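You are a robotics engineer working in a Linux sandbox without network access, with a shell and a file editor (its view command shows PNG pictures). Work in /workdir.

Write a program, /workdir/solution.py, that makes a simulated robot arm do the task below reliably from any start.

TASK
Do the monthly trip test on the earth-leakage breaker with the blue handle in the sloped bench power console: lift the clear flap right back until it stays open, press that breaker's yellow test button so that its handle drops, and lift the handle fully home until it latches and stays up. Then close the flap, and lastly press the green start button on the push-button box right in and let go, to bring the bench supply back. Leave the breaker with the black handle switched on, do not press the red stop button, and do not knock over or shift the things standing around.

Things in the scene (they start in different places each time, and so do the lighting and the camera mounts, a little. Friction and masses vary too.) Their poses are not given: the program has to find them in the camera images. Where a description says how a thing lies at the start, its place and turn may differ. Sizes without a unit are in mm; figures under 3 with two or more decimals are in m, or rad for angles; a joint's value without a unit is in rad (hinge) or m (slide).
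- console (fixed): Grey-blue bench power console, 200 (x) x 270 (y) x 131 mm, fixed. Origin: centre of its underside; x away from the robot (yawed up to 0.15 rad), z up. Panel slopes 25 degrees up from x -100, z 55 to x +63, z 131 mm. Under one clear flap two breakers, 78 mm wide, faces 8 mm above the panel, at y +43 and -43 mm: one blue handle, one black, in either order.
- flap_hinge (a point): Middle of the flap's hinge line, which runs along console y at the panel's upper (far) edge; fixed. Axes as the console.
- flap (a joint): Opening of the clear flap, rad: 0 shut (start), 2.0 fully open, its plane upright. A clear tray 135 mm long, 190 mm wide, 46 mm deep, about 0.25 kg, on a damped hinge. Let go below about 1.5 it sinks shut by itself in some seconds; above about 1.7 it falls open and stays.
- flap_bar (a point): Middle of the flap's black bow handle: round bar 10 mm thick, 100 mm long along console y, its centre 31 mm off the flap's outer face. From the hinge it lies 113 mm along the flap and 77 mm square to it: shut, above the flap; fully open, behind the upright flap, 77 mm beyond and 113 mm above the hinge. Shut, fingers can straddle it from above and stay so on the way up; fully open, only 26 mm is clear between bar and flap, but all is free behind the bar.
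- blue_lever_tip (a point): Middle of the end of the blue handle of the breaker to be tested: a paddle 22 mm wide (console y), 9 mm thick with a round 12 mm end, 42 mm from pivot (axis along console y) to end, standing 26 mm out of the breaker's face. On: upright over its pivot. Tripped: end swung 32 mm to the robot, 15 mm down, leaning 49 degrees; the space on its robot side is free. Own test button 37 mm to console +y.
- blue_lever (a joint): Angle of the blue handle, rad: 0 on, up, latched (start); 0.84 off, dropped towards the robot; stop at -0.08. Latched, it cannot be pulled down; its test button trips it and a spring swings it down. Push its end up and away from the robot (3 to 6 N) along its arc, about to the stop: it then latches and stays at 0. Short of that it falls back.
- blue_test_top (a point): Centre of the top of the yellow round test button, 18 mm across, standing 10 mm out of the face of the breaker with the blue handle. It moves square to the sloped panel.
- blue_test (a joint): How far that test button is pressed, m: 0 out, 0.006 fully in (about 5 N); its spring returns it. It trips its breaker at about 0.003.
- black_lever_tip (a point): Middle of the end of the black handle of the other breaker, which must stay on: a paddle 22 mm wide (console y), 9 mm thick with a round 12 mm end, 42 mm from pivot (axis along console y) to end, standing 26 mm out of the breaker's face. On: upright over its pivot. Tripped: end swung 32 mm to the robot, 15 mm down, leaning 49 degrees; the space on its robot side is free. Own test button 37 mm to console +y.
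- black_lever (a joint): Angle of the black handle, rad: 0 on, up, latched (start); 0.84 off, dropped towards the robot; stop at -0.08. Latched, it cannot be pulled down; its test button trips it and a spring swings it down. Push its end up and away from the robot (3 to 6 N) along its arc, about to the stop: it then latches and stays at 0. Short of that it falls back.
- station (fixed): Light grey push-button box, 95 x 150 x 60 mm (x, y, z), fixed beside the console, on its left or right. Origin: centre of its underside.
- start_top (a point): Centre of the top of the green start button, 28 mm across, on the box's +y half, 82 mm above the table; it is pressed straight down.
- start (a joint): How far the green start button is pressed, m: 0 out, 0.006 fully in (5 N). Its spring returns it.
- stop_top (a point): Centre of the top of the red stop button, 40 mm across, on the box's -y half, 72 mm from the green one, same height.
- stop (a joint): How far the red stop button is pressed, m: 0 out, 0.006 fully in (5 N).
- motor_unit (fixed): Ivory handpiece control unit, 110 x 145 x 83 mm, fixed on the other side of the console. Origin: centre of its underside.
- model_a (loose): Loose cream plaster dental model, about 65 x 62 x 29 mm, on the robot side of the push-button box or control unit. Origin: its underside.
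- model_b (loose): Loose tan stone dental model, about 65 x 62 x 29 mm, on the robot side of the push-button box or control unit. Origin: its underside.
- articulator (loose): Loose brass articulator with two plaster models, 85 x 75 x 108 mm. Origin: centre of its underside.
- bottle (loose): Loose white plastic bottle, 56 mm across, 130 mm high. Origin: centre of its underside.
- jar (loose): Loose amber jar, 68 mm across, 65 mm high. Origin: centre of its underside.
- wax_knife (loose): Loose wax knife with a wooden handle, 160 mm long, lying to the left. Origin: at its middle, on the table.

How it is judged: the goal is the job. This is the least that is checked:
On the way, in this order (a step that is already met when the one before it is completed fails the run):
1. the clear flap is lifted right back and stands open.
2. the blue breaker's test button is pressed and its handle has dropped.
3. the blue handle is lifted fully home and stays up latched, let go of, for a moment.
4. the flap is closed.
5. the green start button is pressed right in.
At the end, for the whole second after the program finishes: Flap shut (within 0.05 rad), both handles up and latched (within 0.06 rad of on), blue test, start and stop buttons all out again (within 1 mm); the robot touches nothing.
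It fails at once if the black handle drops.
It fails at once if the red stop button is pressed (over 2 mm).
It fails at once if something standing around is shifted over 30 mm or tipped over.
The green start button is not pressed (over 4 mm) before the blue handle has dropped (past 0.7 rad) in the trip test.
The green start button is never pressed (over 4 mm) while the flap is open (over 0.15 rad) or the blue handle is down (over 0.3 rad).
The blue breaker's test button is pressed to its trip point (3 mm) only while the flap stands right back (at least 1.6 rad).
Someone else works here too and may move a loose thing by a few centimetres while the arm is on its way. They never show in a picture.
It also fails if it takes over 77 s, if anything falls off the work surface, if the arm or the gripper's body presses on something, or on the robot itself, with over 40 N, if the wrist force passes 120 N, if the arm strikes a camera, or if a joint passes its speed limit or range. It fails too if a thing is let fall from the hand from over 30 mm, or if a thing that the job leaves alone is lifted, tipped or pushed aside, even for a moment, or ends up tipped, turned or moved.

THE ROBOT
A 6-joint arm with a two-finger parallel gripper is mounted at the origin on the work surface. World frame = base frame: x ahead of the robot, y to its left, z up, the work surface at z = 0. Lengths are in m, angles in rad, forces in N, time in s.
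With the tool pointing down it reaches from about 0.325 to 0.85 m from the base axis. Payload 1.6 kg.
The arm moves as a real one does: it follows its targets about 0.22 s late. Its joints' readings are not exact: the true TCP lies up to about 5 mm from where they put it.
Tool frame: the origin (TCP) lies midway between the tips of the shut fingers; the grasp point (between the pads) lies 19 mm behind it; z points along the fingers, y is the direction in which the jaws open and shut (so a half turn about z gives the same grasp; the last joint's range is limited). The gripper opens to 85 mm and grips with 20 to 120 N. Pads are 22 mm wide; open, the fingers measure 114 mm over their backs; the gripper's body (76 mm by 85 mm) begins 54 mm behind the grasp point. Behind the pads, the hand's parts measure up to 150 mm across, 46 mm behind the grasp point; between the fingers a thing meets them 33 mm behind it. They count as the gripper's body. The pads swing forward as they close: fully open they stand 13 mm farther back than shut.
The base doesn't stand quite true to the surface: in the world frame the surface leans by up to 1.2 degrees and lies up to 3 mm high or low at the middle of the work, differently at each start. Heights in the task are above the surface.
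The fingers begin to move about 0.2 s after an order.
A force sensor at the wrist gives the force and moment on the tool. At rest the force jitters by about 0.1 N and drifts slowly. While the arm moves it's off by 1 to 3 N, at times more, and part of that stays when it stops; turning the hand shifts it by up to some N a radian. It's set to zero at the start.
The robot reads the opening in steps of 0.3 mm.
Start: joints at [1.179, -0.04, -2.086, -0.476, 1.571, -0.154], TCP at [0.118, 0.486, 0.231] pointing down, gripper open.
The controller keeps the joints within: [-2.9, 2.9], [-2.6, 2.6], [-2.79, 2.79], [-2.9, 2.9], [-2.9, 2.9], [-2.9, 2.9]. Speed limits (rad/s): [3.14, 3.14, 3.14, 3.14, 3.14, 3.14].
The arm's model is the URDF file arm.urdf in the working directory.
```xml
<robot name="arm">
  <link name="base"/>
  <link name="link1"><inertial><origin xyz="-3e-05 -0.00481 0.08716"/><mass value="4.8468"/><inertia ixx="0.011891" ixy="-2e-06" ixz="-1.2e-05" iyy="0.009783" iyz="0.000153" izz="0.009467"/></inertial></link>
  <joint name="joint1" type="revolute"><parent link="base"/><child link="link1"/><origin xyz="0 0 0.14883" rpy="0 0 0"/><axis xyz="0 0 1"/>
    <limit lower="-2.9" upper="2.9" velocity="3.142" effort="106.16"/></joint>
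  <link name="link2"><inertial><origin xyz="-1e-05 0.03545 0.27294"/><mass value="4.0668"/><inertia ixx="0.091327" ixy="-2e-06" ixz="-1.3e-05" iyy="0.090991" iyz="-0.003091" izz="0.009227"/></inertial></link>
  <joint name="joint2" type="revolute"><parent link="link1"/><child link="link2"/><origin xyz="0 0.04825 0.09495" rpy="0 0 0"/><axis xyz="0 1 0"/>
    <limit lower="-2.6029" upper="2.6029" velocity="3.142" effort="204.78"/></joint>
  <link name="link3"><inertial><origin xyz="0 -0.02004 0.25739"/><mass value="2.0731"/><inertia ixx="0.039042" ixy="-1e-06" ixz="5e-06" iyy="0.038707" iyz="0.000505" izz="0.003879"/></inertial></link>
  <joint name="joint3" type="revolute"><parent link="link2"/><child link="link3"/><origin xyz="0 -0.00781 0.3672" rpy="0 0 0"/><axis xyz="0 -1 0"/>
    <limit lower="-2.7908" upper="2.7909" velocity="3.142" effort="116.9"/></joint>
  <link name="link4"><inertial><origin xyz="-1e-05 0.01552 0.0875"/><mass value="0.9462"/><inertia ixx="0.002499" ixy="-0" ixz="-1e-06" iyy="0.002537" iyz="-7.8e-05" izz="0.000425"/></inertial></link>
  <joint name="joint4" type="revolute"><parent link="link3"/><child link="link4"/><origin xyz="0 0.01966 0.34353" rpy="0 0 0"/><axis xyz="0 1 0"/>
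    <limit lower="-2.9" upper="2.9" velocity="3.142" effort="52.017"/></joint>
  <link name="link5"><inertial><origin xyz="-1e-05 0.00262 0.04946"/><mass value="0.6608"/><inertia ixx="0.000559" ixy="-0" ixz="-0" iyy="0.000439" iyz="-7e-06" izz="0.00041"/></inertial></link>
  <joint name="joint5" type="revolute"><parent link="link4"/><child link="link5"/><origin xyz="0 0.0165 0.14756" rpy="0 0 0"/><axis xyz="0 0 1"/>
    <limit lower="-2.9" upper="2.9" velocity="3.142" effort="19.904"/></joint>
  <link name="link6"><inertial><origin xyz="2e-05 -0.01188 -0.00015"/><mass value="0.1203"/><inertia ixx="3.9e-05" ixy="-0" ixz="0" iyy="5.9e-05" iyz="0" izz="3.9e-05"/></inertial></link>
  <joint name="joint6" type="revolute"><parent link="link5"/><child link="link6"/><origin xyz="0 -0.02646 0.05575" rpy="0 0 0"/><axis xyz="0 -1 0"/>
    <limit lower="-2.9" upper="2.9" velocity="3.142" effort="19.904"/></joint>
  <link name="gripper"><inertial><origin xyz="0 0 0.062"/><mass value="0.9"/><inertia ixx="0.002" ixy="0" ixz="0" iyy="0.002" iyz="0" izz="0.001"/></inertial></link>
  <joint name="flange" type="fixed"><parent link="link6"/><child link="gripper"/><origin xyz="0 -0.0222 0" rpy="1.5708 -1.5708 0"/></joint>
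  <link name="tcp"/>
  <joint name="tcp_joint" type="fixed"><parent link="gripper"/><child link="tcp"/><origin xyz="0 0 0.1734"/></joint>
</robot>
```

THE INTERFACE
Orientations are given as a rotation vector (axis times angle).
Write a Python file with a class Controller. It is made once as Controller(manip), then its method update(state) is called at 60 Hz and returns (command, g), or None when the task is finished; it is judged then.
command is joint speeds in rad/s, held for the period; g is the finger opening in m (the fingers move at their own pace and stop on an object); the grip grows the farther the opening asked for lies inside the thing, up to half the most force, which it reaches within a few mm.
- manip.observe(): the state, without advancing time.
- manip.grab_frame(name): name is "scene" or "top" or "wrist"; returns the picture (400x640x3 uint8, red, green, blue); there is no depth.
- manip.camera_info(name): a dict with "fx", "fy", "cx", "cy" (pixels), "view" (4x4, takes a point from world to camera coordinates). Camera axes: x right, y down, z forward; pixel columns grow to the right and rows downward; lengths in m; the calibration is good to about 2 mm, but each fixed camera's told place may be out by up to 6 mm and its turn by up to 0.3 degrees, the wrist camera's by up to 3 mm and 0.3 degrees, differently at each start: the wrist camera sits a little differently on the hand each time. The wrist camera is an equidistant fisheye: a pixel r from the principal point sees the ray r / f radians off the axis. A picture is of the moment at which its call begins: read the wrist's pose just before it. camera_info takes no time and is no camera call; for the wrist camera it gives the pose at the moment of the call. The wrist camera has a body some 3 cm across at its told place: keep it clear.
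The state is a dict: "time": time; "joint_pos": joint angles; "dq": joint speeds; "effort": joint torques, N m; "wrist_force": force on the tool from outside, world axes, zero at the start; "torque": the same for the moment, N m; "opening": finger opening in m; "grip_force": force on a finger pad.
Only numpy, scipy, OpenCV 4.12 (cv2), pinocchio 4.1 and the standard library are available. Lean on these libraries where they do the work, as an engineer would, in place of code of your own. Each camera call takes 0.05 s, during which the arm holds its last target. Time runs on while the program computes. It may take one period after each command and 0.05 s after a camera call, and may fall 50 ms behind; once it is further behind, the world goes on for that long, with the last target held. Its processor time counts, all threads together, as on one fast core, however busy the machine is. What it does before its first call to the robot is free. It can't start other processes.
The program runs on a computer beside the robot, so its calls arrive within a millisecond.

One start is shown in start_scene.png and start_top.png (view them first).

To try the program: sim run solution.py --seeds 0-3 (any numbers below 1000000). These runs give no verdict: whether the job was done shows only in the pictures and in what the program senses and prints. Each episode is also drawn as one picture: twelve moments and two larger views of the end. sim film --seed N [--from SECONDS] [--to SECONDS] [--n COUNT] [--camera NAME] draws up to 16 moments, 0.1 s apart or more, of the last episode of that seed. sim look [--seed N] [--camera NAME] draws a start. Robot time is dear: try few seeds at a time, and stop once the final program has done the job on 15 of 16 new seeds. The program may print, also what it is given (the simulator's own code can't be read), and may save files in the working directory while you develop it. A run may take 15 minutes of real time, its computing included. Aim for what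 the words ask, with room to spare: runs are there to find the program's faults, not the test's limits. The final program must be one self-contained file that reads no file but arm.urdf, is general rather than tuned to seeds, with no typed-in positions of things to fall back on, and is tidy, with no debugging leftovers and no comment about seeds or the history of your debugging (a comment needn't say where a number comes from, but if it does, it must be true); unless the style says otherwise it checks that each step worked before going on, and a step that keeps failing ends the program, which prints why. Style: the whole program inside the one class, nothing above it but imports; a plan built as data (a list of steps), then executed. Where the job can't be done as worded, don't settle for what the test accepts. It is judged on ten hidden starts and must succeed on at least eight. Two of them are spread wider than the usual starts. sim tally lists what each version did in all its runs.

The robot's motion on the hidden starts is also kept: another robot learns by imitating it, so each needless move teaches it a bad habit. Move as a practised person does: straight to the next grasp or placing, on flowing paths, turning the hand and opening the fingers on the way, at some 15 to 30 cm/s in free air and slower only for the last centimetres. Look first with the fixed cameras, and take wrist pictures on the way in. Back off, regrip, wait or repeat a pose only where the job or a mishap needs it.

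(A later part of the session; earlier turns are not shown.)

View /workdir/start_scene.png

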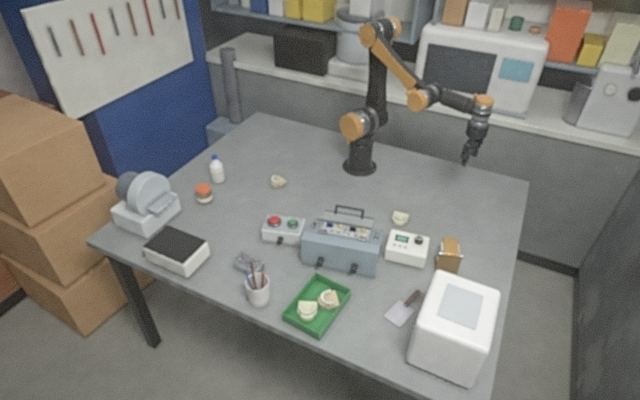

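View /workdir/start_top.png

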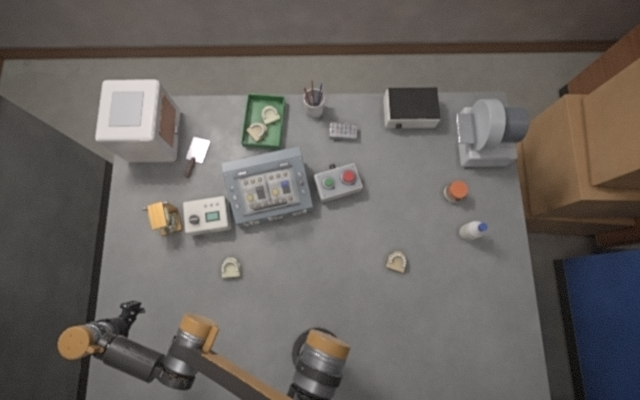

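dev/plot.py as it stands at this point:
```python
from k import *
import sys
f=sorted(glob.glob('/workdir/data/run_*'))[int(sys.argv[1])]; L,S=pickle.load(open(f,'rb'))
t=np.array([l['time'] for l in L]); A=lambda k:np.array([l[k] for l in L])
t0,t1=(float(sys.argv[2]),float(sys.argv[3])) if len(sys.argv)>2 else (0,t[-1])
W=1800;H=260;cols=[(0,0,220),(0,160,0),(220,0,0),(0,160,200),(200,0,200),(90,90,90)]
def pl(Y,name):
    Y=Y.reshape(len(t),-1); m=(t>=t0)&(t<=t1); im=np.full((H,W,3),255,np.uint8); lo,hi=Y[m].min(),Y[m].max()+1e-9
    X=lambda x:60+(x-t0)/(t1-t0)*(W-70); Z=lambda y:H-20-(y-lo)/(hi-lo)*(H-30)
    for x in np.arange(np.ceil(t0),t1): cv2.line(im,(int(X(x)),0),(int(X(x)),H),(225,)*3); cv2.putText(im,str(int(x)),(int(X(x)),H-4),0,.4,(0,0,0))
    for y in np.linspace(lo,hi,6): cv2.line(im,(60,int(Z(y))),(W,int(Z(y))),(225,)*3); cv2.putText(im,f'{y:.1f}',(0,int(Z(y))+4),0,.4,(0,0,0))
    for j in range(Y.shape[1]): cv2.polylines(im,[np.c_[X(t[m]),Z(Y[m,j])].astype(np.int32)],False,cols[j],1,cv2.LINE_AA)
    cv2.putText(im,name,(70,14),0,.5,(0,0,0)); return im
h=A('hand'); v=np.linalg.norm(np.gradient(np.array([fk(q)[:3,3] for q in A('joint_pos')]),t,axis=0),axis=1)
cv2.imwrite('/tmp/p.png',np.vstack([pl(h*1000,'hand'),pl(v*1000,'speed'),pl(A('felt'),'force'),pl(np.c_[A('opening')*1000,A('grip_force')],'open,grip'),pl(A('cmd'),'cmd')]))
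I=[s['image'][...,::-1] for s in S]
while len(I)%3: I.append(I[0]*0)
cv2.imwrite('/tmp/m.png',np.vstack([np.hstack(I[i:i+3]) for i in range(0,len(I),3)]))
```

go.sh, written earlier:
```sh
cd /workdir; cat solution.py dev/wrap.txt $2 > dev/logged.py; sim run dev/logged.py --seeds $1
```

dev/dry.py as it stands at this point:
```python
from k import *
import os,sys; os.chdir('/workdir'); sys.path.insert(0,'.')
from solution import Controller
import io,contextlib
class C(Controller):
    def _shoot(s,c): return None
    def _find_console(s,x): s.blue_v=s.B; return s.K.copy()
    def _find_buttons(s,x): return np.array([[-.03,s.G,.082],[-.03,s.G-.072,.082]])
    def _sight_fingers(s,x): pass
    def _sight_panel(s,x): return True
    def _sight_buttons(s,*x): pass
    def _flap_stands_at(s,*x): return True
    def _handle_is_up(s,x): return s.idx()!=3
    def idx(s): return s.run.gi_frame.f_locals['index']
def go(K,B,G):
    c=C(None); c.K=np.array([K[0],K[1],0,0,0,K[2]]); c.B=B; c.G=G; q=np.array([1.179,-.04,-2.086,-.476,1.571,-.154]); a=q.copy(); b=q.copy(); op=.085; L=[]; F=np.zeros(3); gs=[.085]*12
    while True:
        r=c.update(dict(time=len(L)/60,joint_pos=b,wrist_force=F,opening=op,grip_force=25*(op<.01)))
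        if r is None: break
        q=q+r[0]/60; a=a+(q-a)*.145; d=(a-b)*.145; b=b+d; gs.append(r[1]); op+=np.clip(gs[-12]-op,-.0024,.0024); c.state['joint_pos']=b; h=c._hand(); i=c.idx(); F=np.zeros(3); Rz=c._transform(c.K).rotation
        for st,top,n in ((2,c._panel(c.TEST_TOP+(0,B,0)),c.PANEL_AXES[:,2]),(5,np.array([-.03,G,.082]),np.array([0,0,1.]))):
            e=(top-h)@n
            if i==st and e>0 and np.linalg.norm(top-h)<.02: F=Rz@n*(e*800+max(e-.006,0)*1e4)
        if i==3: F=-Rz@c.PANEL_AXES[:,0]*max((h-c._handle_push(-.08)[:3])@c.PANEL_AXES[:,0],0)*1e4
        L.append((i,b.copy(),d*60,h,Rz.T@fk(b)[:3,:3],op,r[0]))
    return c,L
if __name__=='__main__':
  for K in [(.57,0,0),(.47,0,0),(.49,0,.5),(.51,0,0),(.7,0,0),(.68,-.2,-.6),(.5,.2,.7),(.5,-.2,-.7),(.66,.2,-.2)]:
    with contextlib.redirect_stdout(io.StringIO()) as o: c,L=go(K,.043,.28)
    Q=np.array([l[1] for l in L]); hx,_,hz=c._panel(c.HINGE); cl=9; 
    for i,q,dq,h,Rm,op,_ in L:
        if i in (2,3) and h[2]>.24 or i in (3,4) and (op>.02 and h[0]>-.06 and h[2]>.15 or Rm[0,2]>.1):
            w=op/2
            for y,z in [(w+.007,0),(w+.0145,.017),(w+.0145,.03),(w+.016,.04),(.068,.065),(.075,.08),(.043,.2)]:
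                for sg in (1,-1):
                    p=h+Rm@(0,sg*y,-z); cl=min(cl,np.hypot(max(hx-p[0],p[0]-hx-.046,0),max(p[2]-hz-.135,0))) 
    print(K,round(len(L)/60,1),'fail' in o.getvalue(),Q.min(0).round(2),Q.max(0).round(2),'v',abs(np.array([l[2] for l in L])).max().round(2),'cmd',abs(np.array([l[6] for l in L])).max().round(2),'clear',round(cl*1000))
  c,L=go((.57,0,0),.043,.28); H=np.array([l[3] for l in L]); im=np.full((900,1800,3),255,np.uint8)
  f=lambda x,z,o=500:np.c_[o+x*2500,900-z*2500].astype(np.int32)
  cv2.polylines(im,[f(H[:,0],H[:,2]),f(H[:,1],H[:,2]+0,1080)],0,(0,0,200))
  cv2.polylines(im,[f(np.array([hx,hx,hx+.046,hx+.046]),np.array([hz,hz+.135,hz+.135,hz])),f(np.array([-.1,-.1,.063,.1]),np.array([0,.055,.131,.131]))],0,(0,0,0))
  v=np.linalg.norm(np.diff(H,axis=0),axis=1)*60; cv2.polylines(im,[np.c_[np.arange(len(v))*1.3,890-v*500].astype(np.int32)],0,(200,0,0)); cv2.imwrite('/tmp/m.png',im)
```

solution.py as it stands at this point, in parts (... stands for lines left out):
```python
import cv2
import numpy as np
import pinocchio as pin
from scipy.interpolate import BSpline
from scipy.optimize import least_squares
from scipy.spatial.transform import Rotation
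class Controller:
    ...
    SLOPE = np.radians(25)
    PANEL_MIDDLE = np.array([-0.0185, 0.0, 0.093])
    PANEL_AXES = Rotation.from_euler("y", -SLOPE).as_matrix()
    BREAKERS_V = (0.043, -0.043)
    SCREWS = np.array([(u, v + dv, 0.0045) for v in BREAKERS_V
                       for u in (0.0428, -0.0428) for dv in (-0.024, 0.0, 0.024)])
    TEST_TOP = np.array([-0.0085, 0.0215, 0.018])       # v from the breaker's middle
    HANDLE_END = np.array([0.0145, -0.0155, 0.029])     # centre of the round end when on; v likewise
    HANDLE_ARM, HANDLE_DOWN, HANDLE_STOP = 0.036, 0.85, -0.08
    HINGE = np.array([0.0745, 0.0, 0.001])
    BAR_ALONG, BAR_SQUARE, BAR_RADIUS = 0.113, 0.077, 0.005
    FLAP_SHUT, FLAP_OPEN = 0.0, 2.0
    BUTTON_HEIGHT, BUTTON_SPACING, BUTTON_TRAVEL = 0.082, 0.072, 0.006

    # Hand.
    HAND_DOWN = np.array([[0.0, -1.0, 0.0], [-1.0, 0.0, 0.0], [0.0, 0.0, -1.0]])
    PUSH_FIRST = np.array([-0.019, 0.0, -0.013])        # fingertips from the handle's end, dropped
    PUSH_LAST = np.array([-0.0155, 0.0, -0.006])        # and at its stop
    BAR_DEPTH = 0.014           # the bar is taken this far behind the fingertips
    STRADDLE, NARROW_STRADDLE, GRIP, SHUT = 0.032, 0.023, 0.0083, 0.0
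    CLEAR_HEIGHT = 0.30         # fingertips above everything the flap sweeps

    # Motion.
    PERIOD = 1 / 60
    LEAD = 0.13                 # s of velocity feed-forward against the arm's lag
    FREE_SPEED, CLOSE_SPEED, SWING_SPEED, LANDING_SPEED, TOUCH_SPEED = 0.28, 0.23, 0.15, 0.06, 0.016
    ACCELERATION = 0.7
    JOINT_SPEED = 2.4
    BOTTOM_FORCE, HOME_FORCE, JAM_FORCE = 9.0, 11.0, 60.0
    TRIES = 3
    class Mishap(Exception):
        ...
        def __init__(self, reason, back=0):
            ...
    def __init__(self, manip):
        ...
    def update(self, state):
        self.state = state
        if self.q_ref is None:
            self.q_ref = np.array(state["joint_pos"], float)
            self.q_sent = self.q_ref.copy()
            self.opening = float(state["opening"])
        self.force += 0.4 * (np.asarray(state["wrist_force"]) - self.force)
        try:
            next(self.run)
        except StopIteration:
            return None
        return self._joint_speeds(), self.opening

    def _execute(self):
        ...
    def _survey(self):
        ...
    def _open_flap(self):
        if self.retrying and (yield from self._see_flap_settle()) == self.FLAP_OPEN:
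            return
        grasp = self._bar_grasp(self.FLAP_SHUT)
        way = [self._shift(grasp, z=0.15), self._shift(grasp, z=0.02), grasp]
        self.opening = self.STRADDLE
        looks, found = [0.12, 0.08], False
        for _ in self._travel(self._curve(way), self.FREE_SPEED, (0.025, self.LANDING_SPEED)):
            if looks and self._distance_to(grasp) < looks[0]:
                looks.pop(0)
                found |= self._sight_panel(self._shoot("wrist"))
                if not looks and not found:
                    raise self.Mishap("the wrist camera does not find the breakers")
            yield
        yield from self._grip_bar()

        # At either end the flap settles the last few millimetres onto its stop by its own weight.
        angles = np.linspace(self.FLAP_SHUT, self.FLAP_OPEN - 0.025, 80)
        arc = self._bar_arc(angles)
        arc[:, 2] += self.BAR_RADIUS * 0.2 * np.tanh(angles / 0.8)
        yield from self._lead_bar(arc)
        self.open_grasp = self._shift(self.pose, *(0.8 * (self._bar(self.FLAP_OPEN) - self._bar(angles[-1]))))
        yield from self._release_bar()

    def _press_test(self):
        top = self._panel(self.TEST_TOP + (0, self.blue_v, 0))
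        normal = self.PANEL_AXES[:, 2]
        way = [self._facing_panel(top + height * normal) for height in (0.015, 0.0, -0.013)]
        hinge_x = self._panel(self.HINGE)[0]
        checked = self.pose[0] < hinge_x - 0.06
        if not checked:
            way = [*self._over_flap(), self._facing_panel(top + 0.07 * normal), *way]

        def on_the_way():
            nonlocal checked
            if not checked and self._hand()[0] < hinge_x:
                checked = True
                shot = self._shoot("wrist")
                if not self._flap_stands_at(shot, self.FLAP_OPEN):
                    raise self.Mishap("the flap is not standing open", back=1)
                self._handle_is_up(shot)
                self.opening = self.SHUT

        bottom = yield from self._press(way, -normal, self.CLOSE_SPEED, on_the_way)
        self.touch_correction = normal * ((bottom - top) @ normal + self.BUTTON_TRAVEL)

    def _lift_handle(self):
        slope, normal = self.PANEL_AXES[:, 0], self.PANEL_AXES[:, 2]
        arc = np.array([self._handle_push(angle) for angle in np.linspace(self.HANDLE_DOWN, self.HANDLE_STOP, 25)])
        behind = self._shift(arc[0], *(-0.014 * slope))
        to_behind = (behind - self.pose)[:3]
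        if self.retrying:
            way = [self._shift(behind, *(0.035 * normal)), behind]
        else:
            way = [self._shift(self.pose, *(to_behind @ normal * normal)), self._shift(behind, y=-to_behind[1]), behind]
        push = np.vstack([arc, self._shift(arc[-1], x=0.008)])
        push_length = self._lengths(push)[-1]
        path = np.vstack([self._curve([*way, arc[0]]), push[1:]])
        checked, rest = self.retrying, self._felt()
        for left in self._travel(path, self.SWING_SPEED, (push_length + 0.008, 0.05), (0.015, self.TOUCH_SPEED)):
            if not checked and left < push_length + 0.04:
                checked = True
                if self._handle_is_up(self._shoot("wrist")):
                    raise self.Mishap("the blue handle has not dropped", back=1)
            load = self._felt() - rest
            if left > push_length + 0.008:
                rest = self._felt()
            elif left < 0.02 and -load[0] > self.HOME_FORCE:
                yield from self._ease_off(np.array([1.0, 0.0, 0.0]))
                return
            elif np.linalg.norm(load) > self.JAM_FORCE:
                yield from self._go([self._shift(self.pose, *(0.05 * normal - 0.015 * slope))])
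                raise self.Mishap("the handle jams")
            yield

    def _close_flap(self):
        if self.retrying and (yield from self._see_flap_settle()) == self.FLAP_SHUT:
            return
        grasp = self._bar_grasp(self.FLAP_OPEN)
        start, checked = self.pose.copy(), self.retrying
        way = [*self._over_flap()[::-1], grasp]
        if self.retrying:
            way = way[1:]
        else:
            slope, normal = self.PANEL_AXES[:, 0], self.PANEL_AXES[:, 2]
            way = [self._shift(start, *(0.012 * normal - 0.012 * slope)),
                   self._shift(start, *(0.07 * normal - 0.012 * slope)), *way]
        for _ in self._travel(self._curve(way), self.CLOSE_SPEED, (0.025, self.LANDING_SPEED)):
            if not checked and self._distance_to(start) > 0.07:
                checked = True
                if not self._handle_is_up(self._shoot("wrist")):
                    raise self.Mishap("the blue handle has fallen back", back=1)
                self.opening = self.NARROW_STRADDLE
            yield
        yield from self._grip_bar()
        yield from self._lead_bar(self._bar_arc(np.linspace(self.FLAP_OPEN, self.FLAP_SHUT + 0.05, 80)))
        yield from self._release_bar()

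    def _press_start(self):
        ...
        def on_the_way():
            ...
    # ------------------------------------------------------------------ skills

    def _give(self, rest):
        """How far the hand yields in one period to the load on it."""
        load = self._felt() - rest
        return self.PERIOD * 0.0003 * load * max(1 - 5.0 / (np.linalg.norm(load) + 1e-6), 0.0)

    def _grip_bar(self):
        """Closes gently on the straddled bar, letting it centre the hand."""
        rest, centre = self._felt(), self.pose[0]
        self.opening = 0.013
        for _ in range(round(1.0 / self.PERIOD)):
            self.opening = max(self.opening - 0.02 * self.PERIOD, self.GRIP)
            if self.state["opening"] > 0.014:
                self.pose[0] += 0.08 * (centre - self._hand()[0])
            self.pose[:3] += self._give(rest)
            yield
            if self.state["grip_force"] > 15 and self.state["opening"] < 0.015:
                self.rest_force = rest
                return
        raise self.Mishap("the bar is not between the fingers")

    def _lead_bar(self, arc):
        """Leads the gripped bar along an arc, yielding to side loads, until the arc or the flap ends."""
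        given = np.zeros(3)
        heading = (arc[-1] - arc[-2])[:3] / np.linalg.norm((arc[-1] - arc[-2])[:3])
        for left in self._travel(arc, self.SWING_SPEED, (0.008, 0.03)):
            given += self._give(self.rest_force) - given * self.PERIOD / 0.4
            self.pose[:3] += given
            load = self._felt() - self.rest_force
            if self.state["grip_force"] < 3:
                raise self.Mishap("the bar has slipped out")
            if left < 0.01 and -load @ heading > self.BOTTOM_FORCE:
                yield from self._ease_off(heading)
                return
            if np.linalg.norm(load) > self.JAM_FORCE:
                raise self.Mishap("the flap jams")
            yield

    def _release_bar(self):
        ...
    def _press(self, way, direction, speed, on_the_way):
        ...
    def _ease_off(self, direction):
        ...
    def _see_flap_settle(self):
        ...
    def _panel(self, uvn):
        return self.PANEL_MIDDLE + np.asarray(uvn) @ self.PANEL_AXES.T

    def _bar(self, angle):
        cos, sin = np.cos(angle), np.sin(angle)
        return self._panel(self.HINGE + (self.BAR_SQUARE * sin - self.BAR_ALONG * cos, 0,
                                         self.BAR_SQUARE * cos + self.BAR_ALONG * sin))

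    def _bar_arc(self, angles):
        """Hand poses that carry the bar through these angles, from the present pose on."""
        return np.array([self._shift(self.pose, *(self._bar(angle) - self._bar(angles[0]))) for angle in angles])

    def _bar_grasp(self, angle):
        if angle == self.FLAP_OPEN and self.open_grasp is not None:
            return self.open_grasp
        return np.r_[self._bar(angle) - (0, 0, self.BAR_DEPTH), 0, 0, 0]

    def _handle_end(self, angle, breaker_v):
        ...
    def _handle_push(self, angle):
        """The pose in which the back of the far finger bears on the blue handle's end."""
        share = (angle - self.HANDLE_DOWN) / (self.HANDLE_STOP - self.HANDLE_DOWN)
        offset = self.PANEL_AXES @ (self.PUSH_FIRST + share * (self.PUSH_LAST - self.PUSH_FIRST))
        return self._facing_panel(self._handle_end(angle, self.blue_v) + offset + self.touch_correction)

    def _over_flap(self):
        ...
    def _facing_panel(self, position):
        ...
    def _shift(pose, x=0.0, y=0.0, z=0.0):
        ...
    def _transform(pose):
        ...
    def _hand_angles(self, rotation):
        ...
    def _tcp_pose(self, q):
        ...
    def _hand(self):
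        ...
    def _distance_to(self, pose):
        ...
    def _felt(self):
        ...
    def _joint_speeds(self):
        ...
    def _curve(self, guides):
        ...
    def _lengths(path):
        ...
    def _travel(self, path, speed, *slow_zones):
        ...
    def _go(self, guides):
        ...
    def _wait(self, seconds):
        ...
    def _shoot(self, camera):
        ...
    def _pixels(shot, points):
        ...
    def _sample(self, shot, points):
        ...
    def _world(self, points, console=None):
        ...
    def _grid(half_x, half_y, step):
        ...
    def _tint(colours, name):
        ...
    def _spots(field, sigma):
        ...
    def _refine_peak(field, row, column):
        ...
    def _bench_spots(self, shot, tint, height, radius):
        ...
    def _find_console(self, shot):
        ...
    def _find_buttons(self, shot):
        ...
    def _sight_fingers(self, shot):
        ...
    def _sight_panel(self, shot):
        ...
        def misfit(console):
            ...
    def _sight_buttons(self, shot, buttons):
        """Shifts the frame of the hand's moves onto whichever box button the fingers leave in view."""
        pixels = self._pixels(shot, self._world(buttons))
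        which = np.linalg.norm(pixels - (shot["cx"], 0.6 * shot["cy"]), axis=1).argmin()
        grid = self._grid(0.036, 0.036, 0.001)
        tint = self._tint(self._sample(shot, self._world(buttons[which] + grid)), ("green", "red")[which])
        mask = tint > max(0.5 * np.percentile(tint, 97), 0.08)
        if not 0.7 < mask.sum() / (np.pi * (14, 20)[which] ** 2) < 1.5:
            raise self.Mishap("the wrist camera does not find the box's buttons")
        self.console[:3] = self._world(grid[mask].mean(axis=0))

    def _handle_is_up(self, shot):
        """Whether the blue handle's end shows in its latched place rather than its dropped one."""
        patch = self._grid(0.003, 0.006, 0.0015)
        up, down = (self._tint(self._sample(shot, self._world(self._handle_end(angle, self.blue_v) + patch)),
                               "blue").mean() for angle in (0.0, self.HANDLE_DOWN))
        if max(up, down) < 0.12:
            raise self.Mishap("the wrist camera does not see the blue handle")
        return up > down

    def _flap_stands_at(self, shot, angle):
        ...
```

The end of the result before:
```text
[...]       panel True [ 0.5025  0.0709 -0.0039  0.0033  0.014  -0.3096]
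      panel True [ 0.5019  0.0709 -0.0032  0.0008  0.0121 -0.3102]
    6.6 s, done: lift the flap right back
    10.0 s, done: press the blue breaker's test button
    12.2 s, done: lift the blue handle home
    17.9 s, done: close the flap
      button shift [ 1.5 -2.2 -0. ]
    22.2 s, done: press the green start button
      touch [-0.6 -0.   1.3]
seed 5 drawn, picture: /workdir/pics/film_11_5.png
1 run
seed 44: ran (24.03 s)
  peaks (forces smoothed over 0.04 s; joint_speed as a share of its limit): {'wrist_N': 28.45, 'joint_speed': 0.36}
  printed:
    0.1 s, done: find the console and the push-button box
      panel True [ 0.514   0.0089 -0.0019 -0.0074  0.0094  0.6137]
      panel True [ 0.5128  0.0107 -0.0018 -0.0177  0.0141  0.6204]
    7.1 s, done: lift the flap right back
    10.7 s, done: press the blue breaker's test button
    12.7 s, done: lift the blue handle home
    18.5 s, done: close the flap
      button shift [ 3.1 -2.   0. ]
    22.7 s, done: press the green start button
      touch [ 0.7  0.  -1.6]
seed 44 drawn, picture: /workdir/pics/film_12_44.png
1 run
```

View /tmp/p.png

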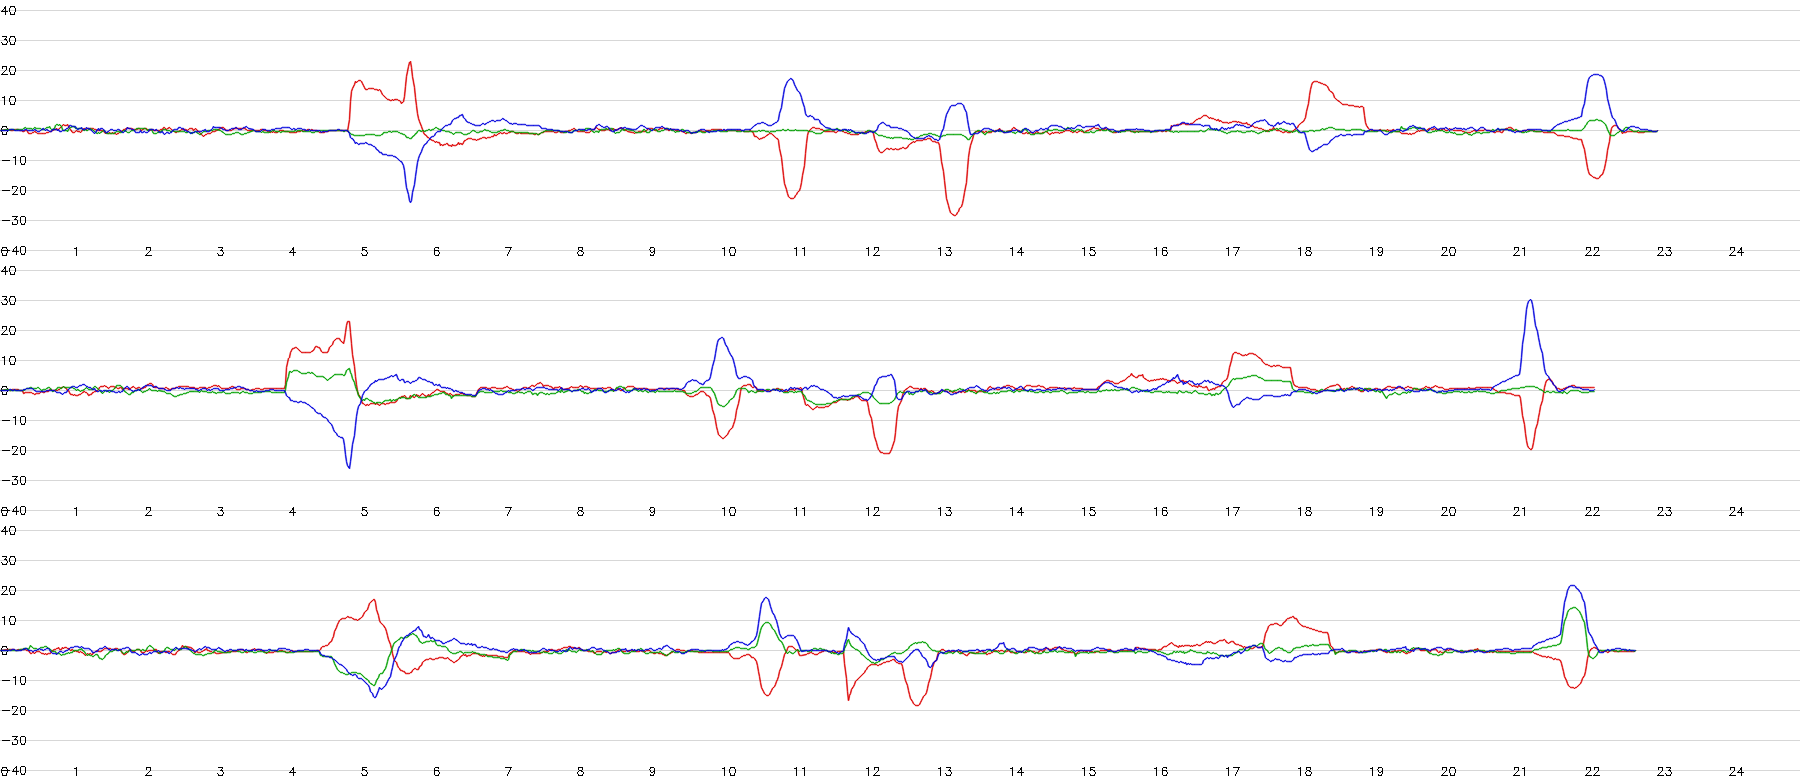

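```bash
cd /workdir; python - <<'E'
s=open('solution.py').read()
def R(a,b,n=1):
    global s
    assert s.count(a)==n,a
    s=s.replace(a,b)
def BLOCK(a,b,new):
    global s
    i=s.index(a); j=s.index(b,i); s=s[:i]+new+s[j:]
R("""        arc = self._bar_arc(angles)
        arc[:, 2] += self.BAR_RADIUS * 0.2 * np.tanh(angles / 0.8)
        yield from self._lead_bar(arc)
""","""        yield from self._lead_bar(angles)
""")
R("self._lead_bar(self._bar_arc(np.linspace(self.FLAP_OPEN, self.FLAP_SHUT + 0.05, 80)))","self._lead_bar(np.linspace(self.FLAP_OPEN, self.FLAP_SHUT + 0.05, 80))")
BLOCK("    def _bar_arc(","    def _bar_grasp","")
R('''    def _lead_bar(self, arc):
        """Leads the gripped bar along an arc, yielding to side loads, until the arc or the flap ends."""
''','''    def _lead_bar(self, angles):
        """Leads the gripped bar through these flap angles, yielding like a damped spring to loads."""
        arc = np.array([self._shift(self.pose, *(self._bar(angle) - self._bar(angles[0]))) for angle in angles])
''')
R("BAR_ALONG, BAR_SQUARE, BAR_RADIUS = 0.113, 0.077, 0.005","BAR_ALONG, BAR_SQUARE = 0.113, 0.077")
R("[0.0745, 0.0, 0.001]","[0.075, 0.0, 0.001]")
R("[-0.019, 0.0, -0.013])        #","[-0.021, 0.0, -0.013])        #")
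R("""        offset = self.PANEL_AXES @ (self.PUSH_FIRST + share * (self.PUSH_LAST - self.PUSH_FIRST))
        return self._facing_panel(self._handle_end(angle, self.blue_v) + offset + self.touch_correction)""",
"""        pose = self._facing_panel(self._handle_end(angle, self.blue_v) + self.touch_correction)
        offset = self.PUSH_FIRST + share * (self.PUSH_LAST - self.PUSH_FIRST)
        return self._shift(pose, *(pin.rpy.rpyToMatrix(0, pose[3], 0) @ offset))""")
R("-0.014 * slope","-0.012 * slope")
R("""        checked = self.pose[0] < hinge_x - 0.06
        if not checked:
            way = [*self._over_flap(), self._facing_panel(top + 0.07 * normal), *way]
""","""        checked = self.pose[2] < top[2] + 0.1       # a repeat starts in front of the open flap
        if not checked:
            over = self._over_flap() if self.pose[0] > hinge_x + 0.05 else self._over_flap()[-1:]
            way = [*over, self._facing_panel(top + 0.07 * normal), *way]
""")
R("""                self._handle_is_up(shot)
""","""                if self._see_handle(shot) is None:
                    raise self.Mishap("this breaker's handle does not look blue")
""")
R("""if self._handle_is_up(self._shoot("wrist")):""","""if self._see_handle(self._shoot("wrist")) != "down":""")
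R("""if not self._handle_is_up(self._shoot("wrist")):""","""if self._see_handle(self._shoot("wrist")) != "up":""")
R('''    def _handle_is_up(self, shot):
        """Whether the blue handle's end shows in its latched place rather than its dropped one."""''','''    def _see_handle(self, shot):
        """Where the blue handle's end shows: "up", "down", or None if in neither place."""''')
R("""            raise self.Mishap("the wrist camera does not see the blue handle")
        return up > down""","""            return None
        return "up" if up > down else "down\"""")
R("""        if not 0.7 < mask.sum() / (np.pi * (14, 20)[which] ** 2) < 1.5:
            raise self.Mishap("the wrist camera does not find the box's buttons")
        self.console""","""        if 0.7 < mask.sum() / (np.pi * (14, 20)[which] ** 2) < 1.5:
            self.console""")
R("for _ in self._travel(self._curve(way), self.FREE_SPEED, (0.025, self.LANDING_SPEED)):","for _ in self._reach_bar(way, self.FREE_SPEED):")
R("for _ in self._travel(self._curve(way), self.CLOSE_SPEED, (0.025, self.LANDING_SPEED)):","for _ in self._reach_bar(way, self.CLOSE_SPEED):")
R("""    def _grip_bar(self):""",'''    def _reach_bar(self, way, speed):
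        """Follows `way` down to straddle the bar, and stops if the fingers land on something."""
        rest = self._felt()
        for left in self._travel(self._curve(way), speed, (0.025, self.LANDING_SPEED)):
            if left > 0.05:
                rest = self._felt()
            elif np.linalg.norm(self._felt() - rest) > 15:
                self.pose[:3] = self._hand()
                raise self.Mishap("the fingers met something on their way to the bar")
            yield

    def _grip_bar(self):''')
open('solution.py','w').write(s)
E
sed -i "s/def _handle_is_up(s,x): return s.idx()!=3/def _see_handle(s,x): return 'down' if s.idx()==3 else 'up'/" dev/dry.py
cat > dev/faults.txt <<'E'
_B2=Controller
class Controller(_B2):
    done=set()
    def once(s,k):
        r=k not in s.done; s.done.add(k); return r
    def _bar_grasp(s,a):
        g=super()._bar_grasp(a); i=s.run.gi_frame.f_locals['index']
        if i==1 and a==0 and s.once('g1'): return s._shift(g,x=-.035)
        if i==4 and a==2 and s.once('g2'): return s._shift(g,x=.035)
        return g
    def _press(s,way,d,sp,f):
        i=s.run.gi_frame.f_locals['index']
        if s.once(('p',i)):
            way=way[:-2]+[s._shift(w,*(-.02*d)) for w in way[-2:]]; way[-3]=s._shift(way[-3],*(-.02*d))
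            if i==2:
                for _ in s._travel(s._curve(way),sp,(.02,.03)): f(); yield
                return way[-1][:3]+.013*d
        return (yield from super()._press(way,d,sp,f))
    def _handle_push(s,a):
        p=super()._handle_push(a)
        return s._shift(p,x=-.018*(.85-a)/.93) if not s.retrying else p
E
cd dev; python dry.py | head -4; sh go.sh 20 dev/faults.txt; python plot.py -1
```

View /tmp/p.png

```text
(0.57, 0, 0) 22.3 False [-0.16 -0.43 -2.51 -1.98  1.57 -0.15] [ 1.18  0.6  -1.36 -0.22  1.62  1.92] v 1.55 cmd 2.24 clear 3
(0.47, 0, 0) 22.1 False [-0.2  -0.62 -2.71 -1.48  1.57 -0.15] [ 1.18  0.36 -1.71 -0.2   1.59  1.99] v 1.18 cmd 1.55 clear 3
(0.49, 0, 0.5) 22.3 False [-0.29 -0.6  -2.71 -1.48  1.57 -0.15] [ 1.18  0.24 -1.69 -0.21  1.73  1.49] v 1.19 cmd 1.48 clear 3
(0.51, 0, 0) 22.2 False [-0.18 -0.53 -2.66 -1.87  1.57 -0.15] [ 1.18  0.44 -1.58 -0.25  1.61  1.96] v 1.49 cmd 2.13 clear 3
seed 20: ran (39.18 s, 0.38 s of it while the program computed)
  peaks (forces smoothed over 0.04 s; joint_speed as a share of its limit): {'wrist_N': 47.55, 'joint_speed': 0.44}
  printed:
    0.4 s, done: find the console and the push-button box
      panel True [ 0.5035 -0.04   -0.0001 -0.0105 -0.0029  0.2647]
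      panel True [ 0.5038 -0.0385 -0.0005  0.0003 -0.0039  0.2706]
    4.3 s, failed to lift the flap right back: the fingers met something on their way to the bar
      panel True [ 0.5034 -0.0397 -0.0001 -0.007  -0.0024  0.2665]
      panel True [ 0.5039 -0.0396  0.0002 -0.0064 -0.0061  0.2669]
    12.8 s, done: lift the flap right back
    15.9 s, done: press the blue breaker's test button
    16.4 s, failed to press the blue breaker's test button: the blue handle has not dropped
    18.4 s, done: press the blue breaker's test button
    20.8 s, done: lift the blue handle home
    21.6 s, failed to lift the blue handle home: the blue handle has fallen back
    24.1 s, done: lift the blue handle home
    29.9 s, done: close the flap
      button shift [ 3.5 -1.2  0. ]
    34.5 s, failed to press the green start button: the fingers did not feel the button go in and bottom out
      button shift [0.3 0.4 0. ]
    37.8 s, done: press the green start button
      touch [ 0.4  0.  -0.9]
seed 20 drawn, picture: /workdir/pics/film_13_20.png
1 run
```

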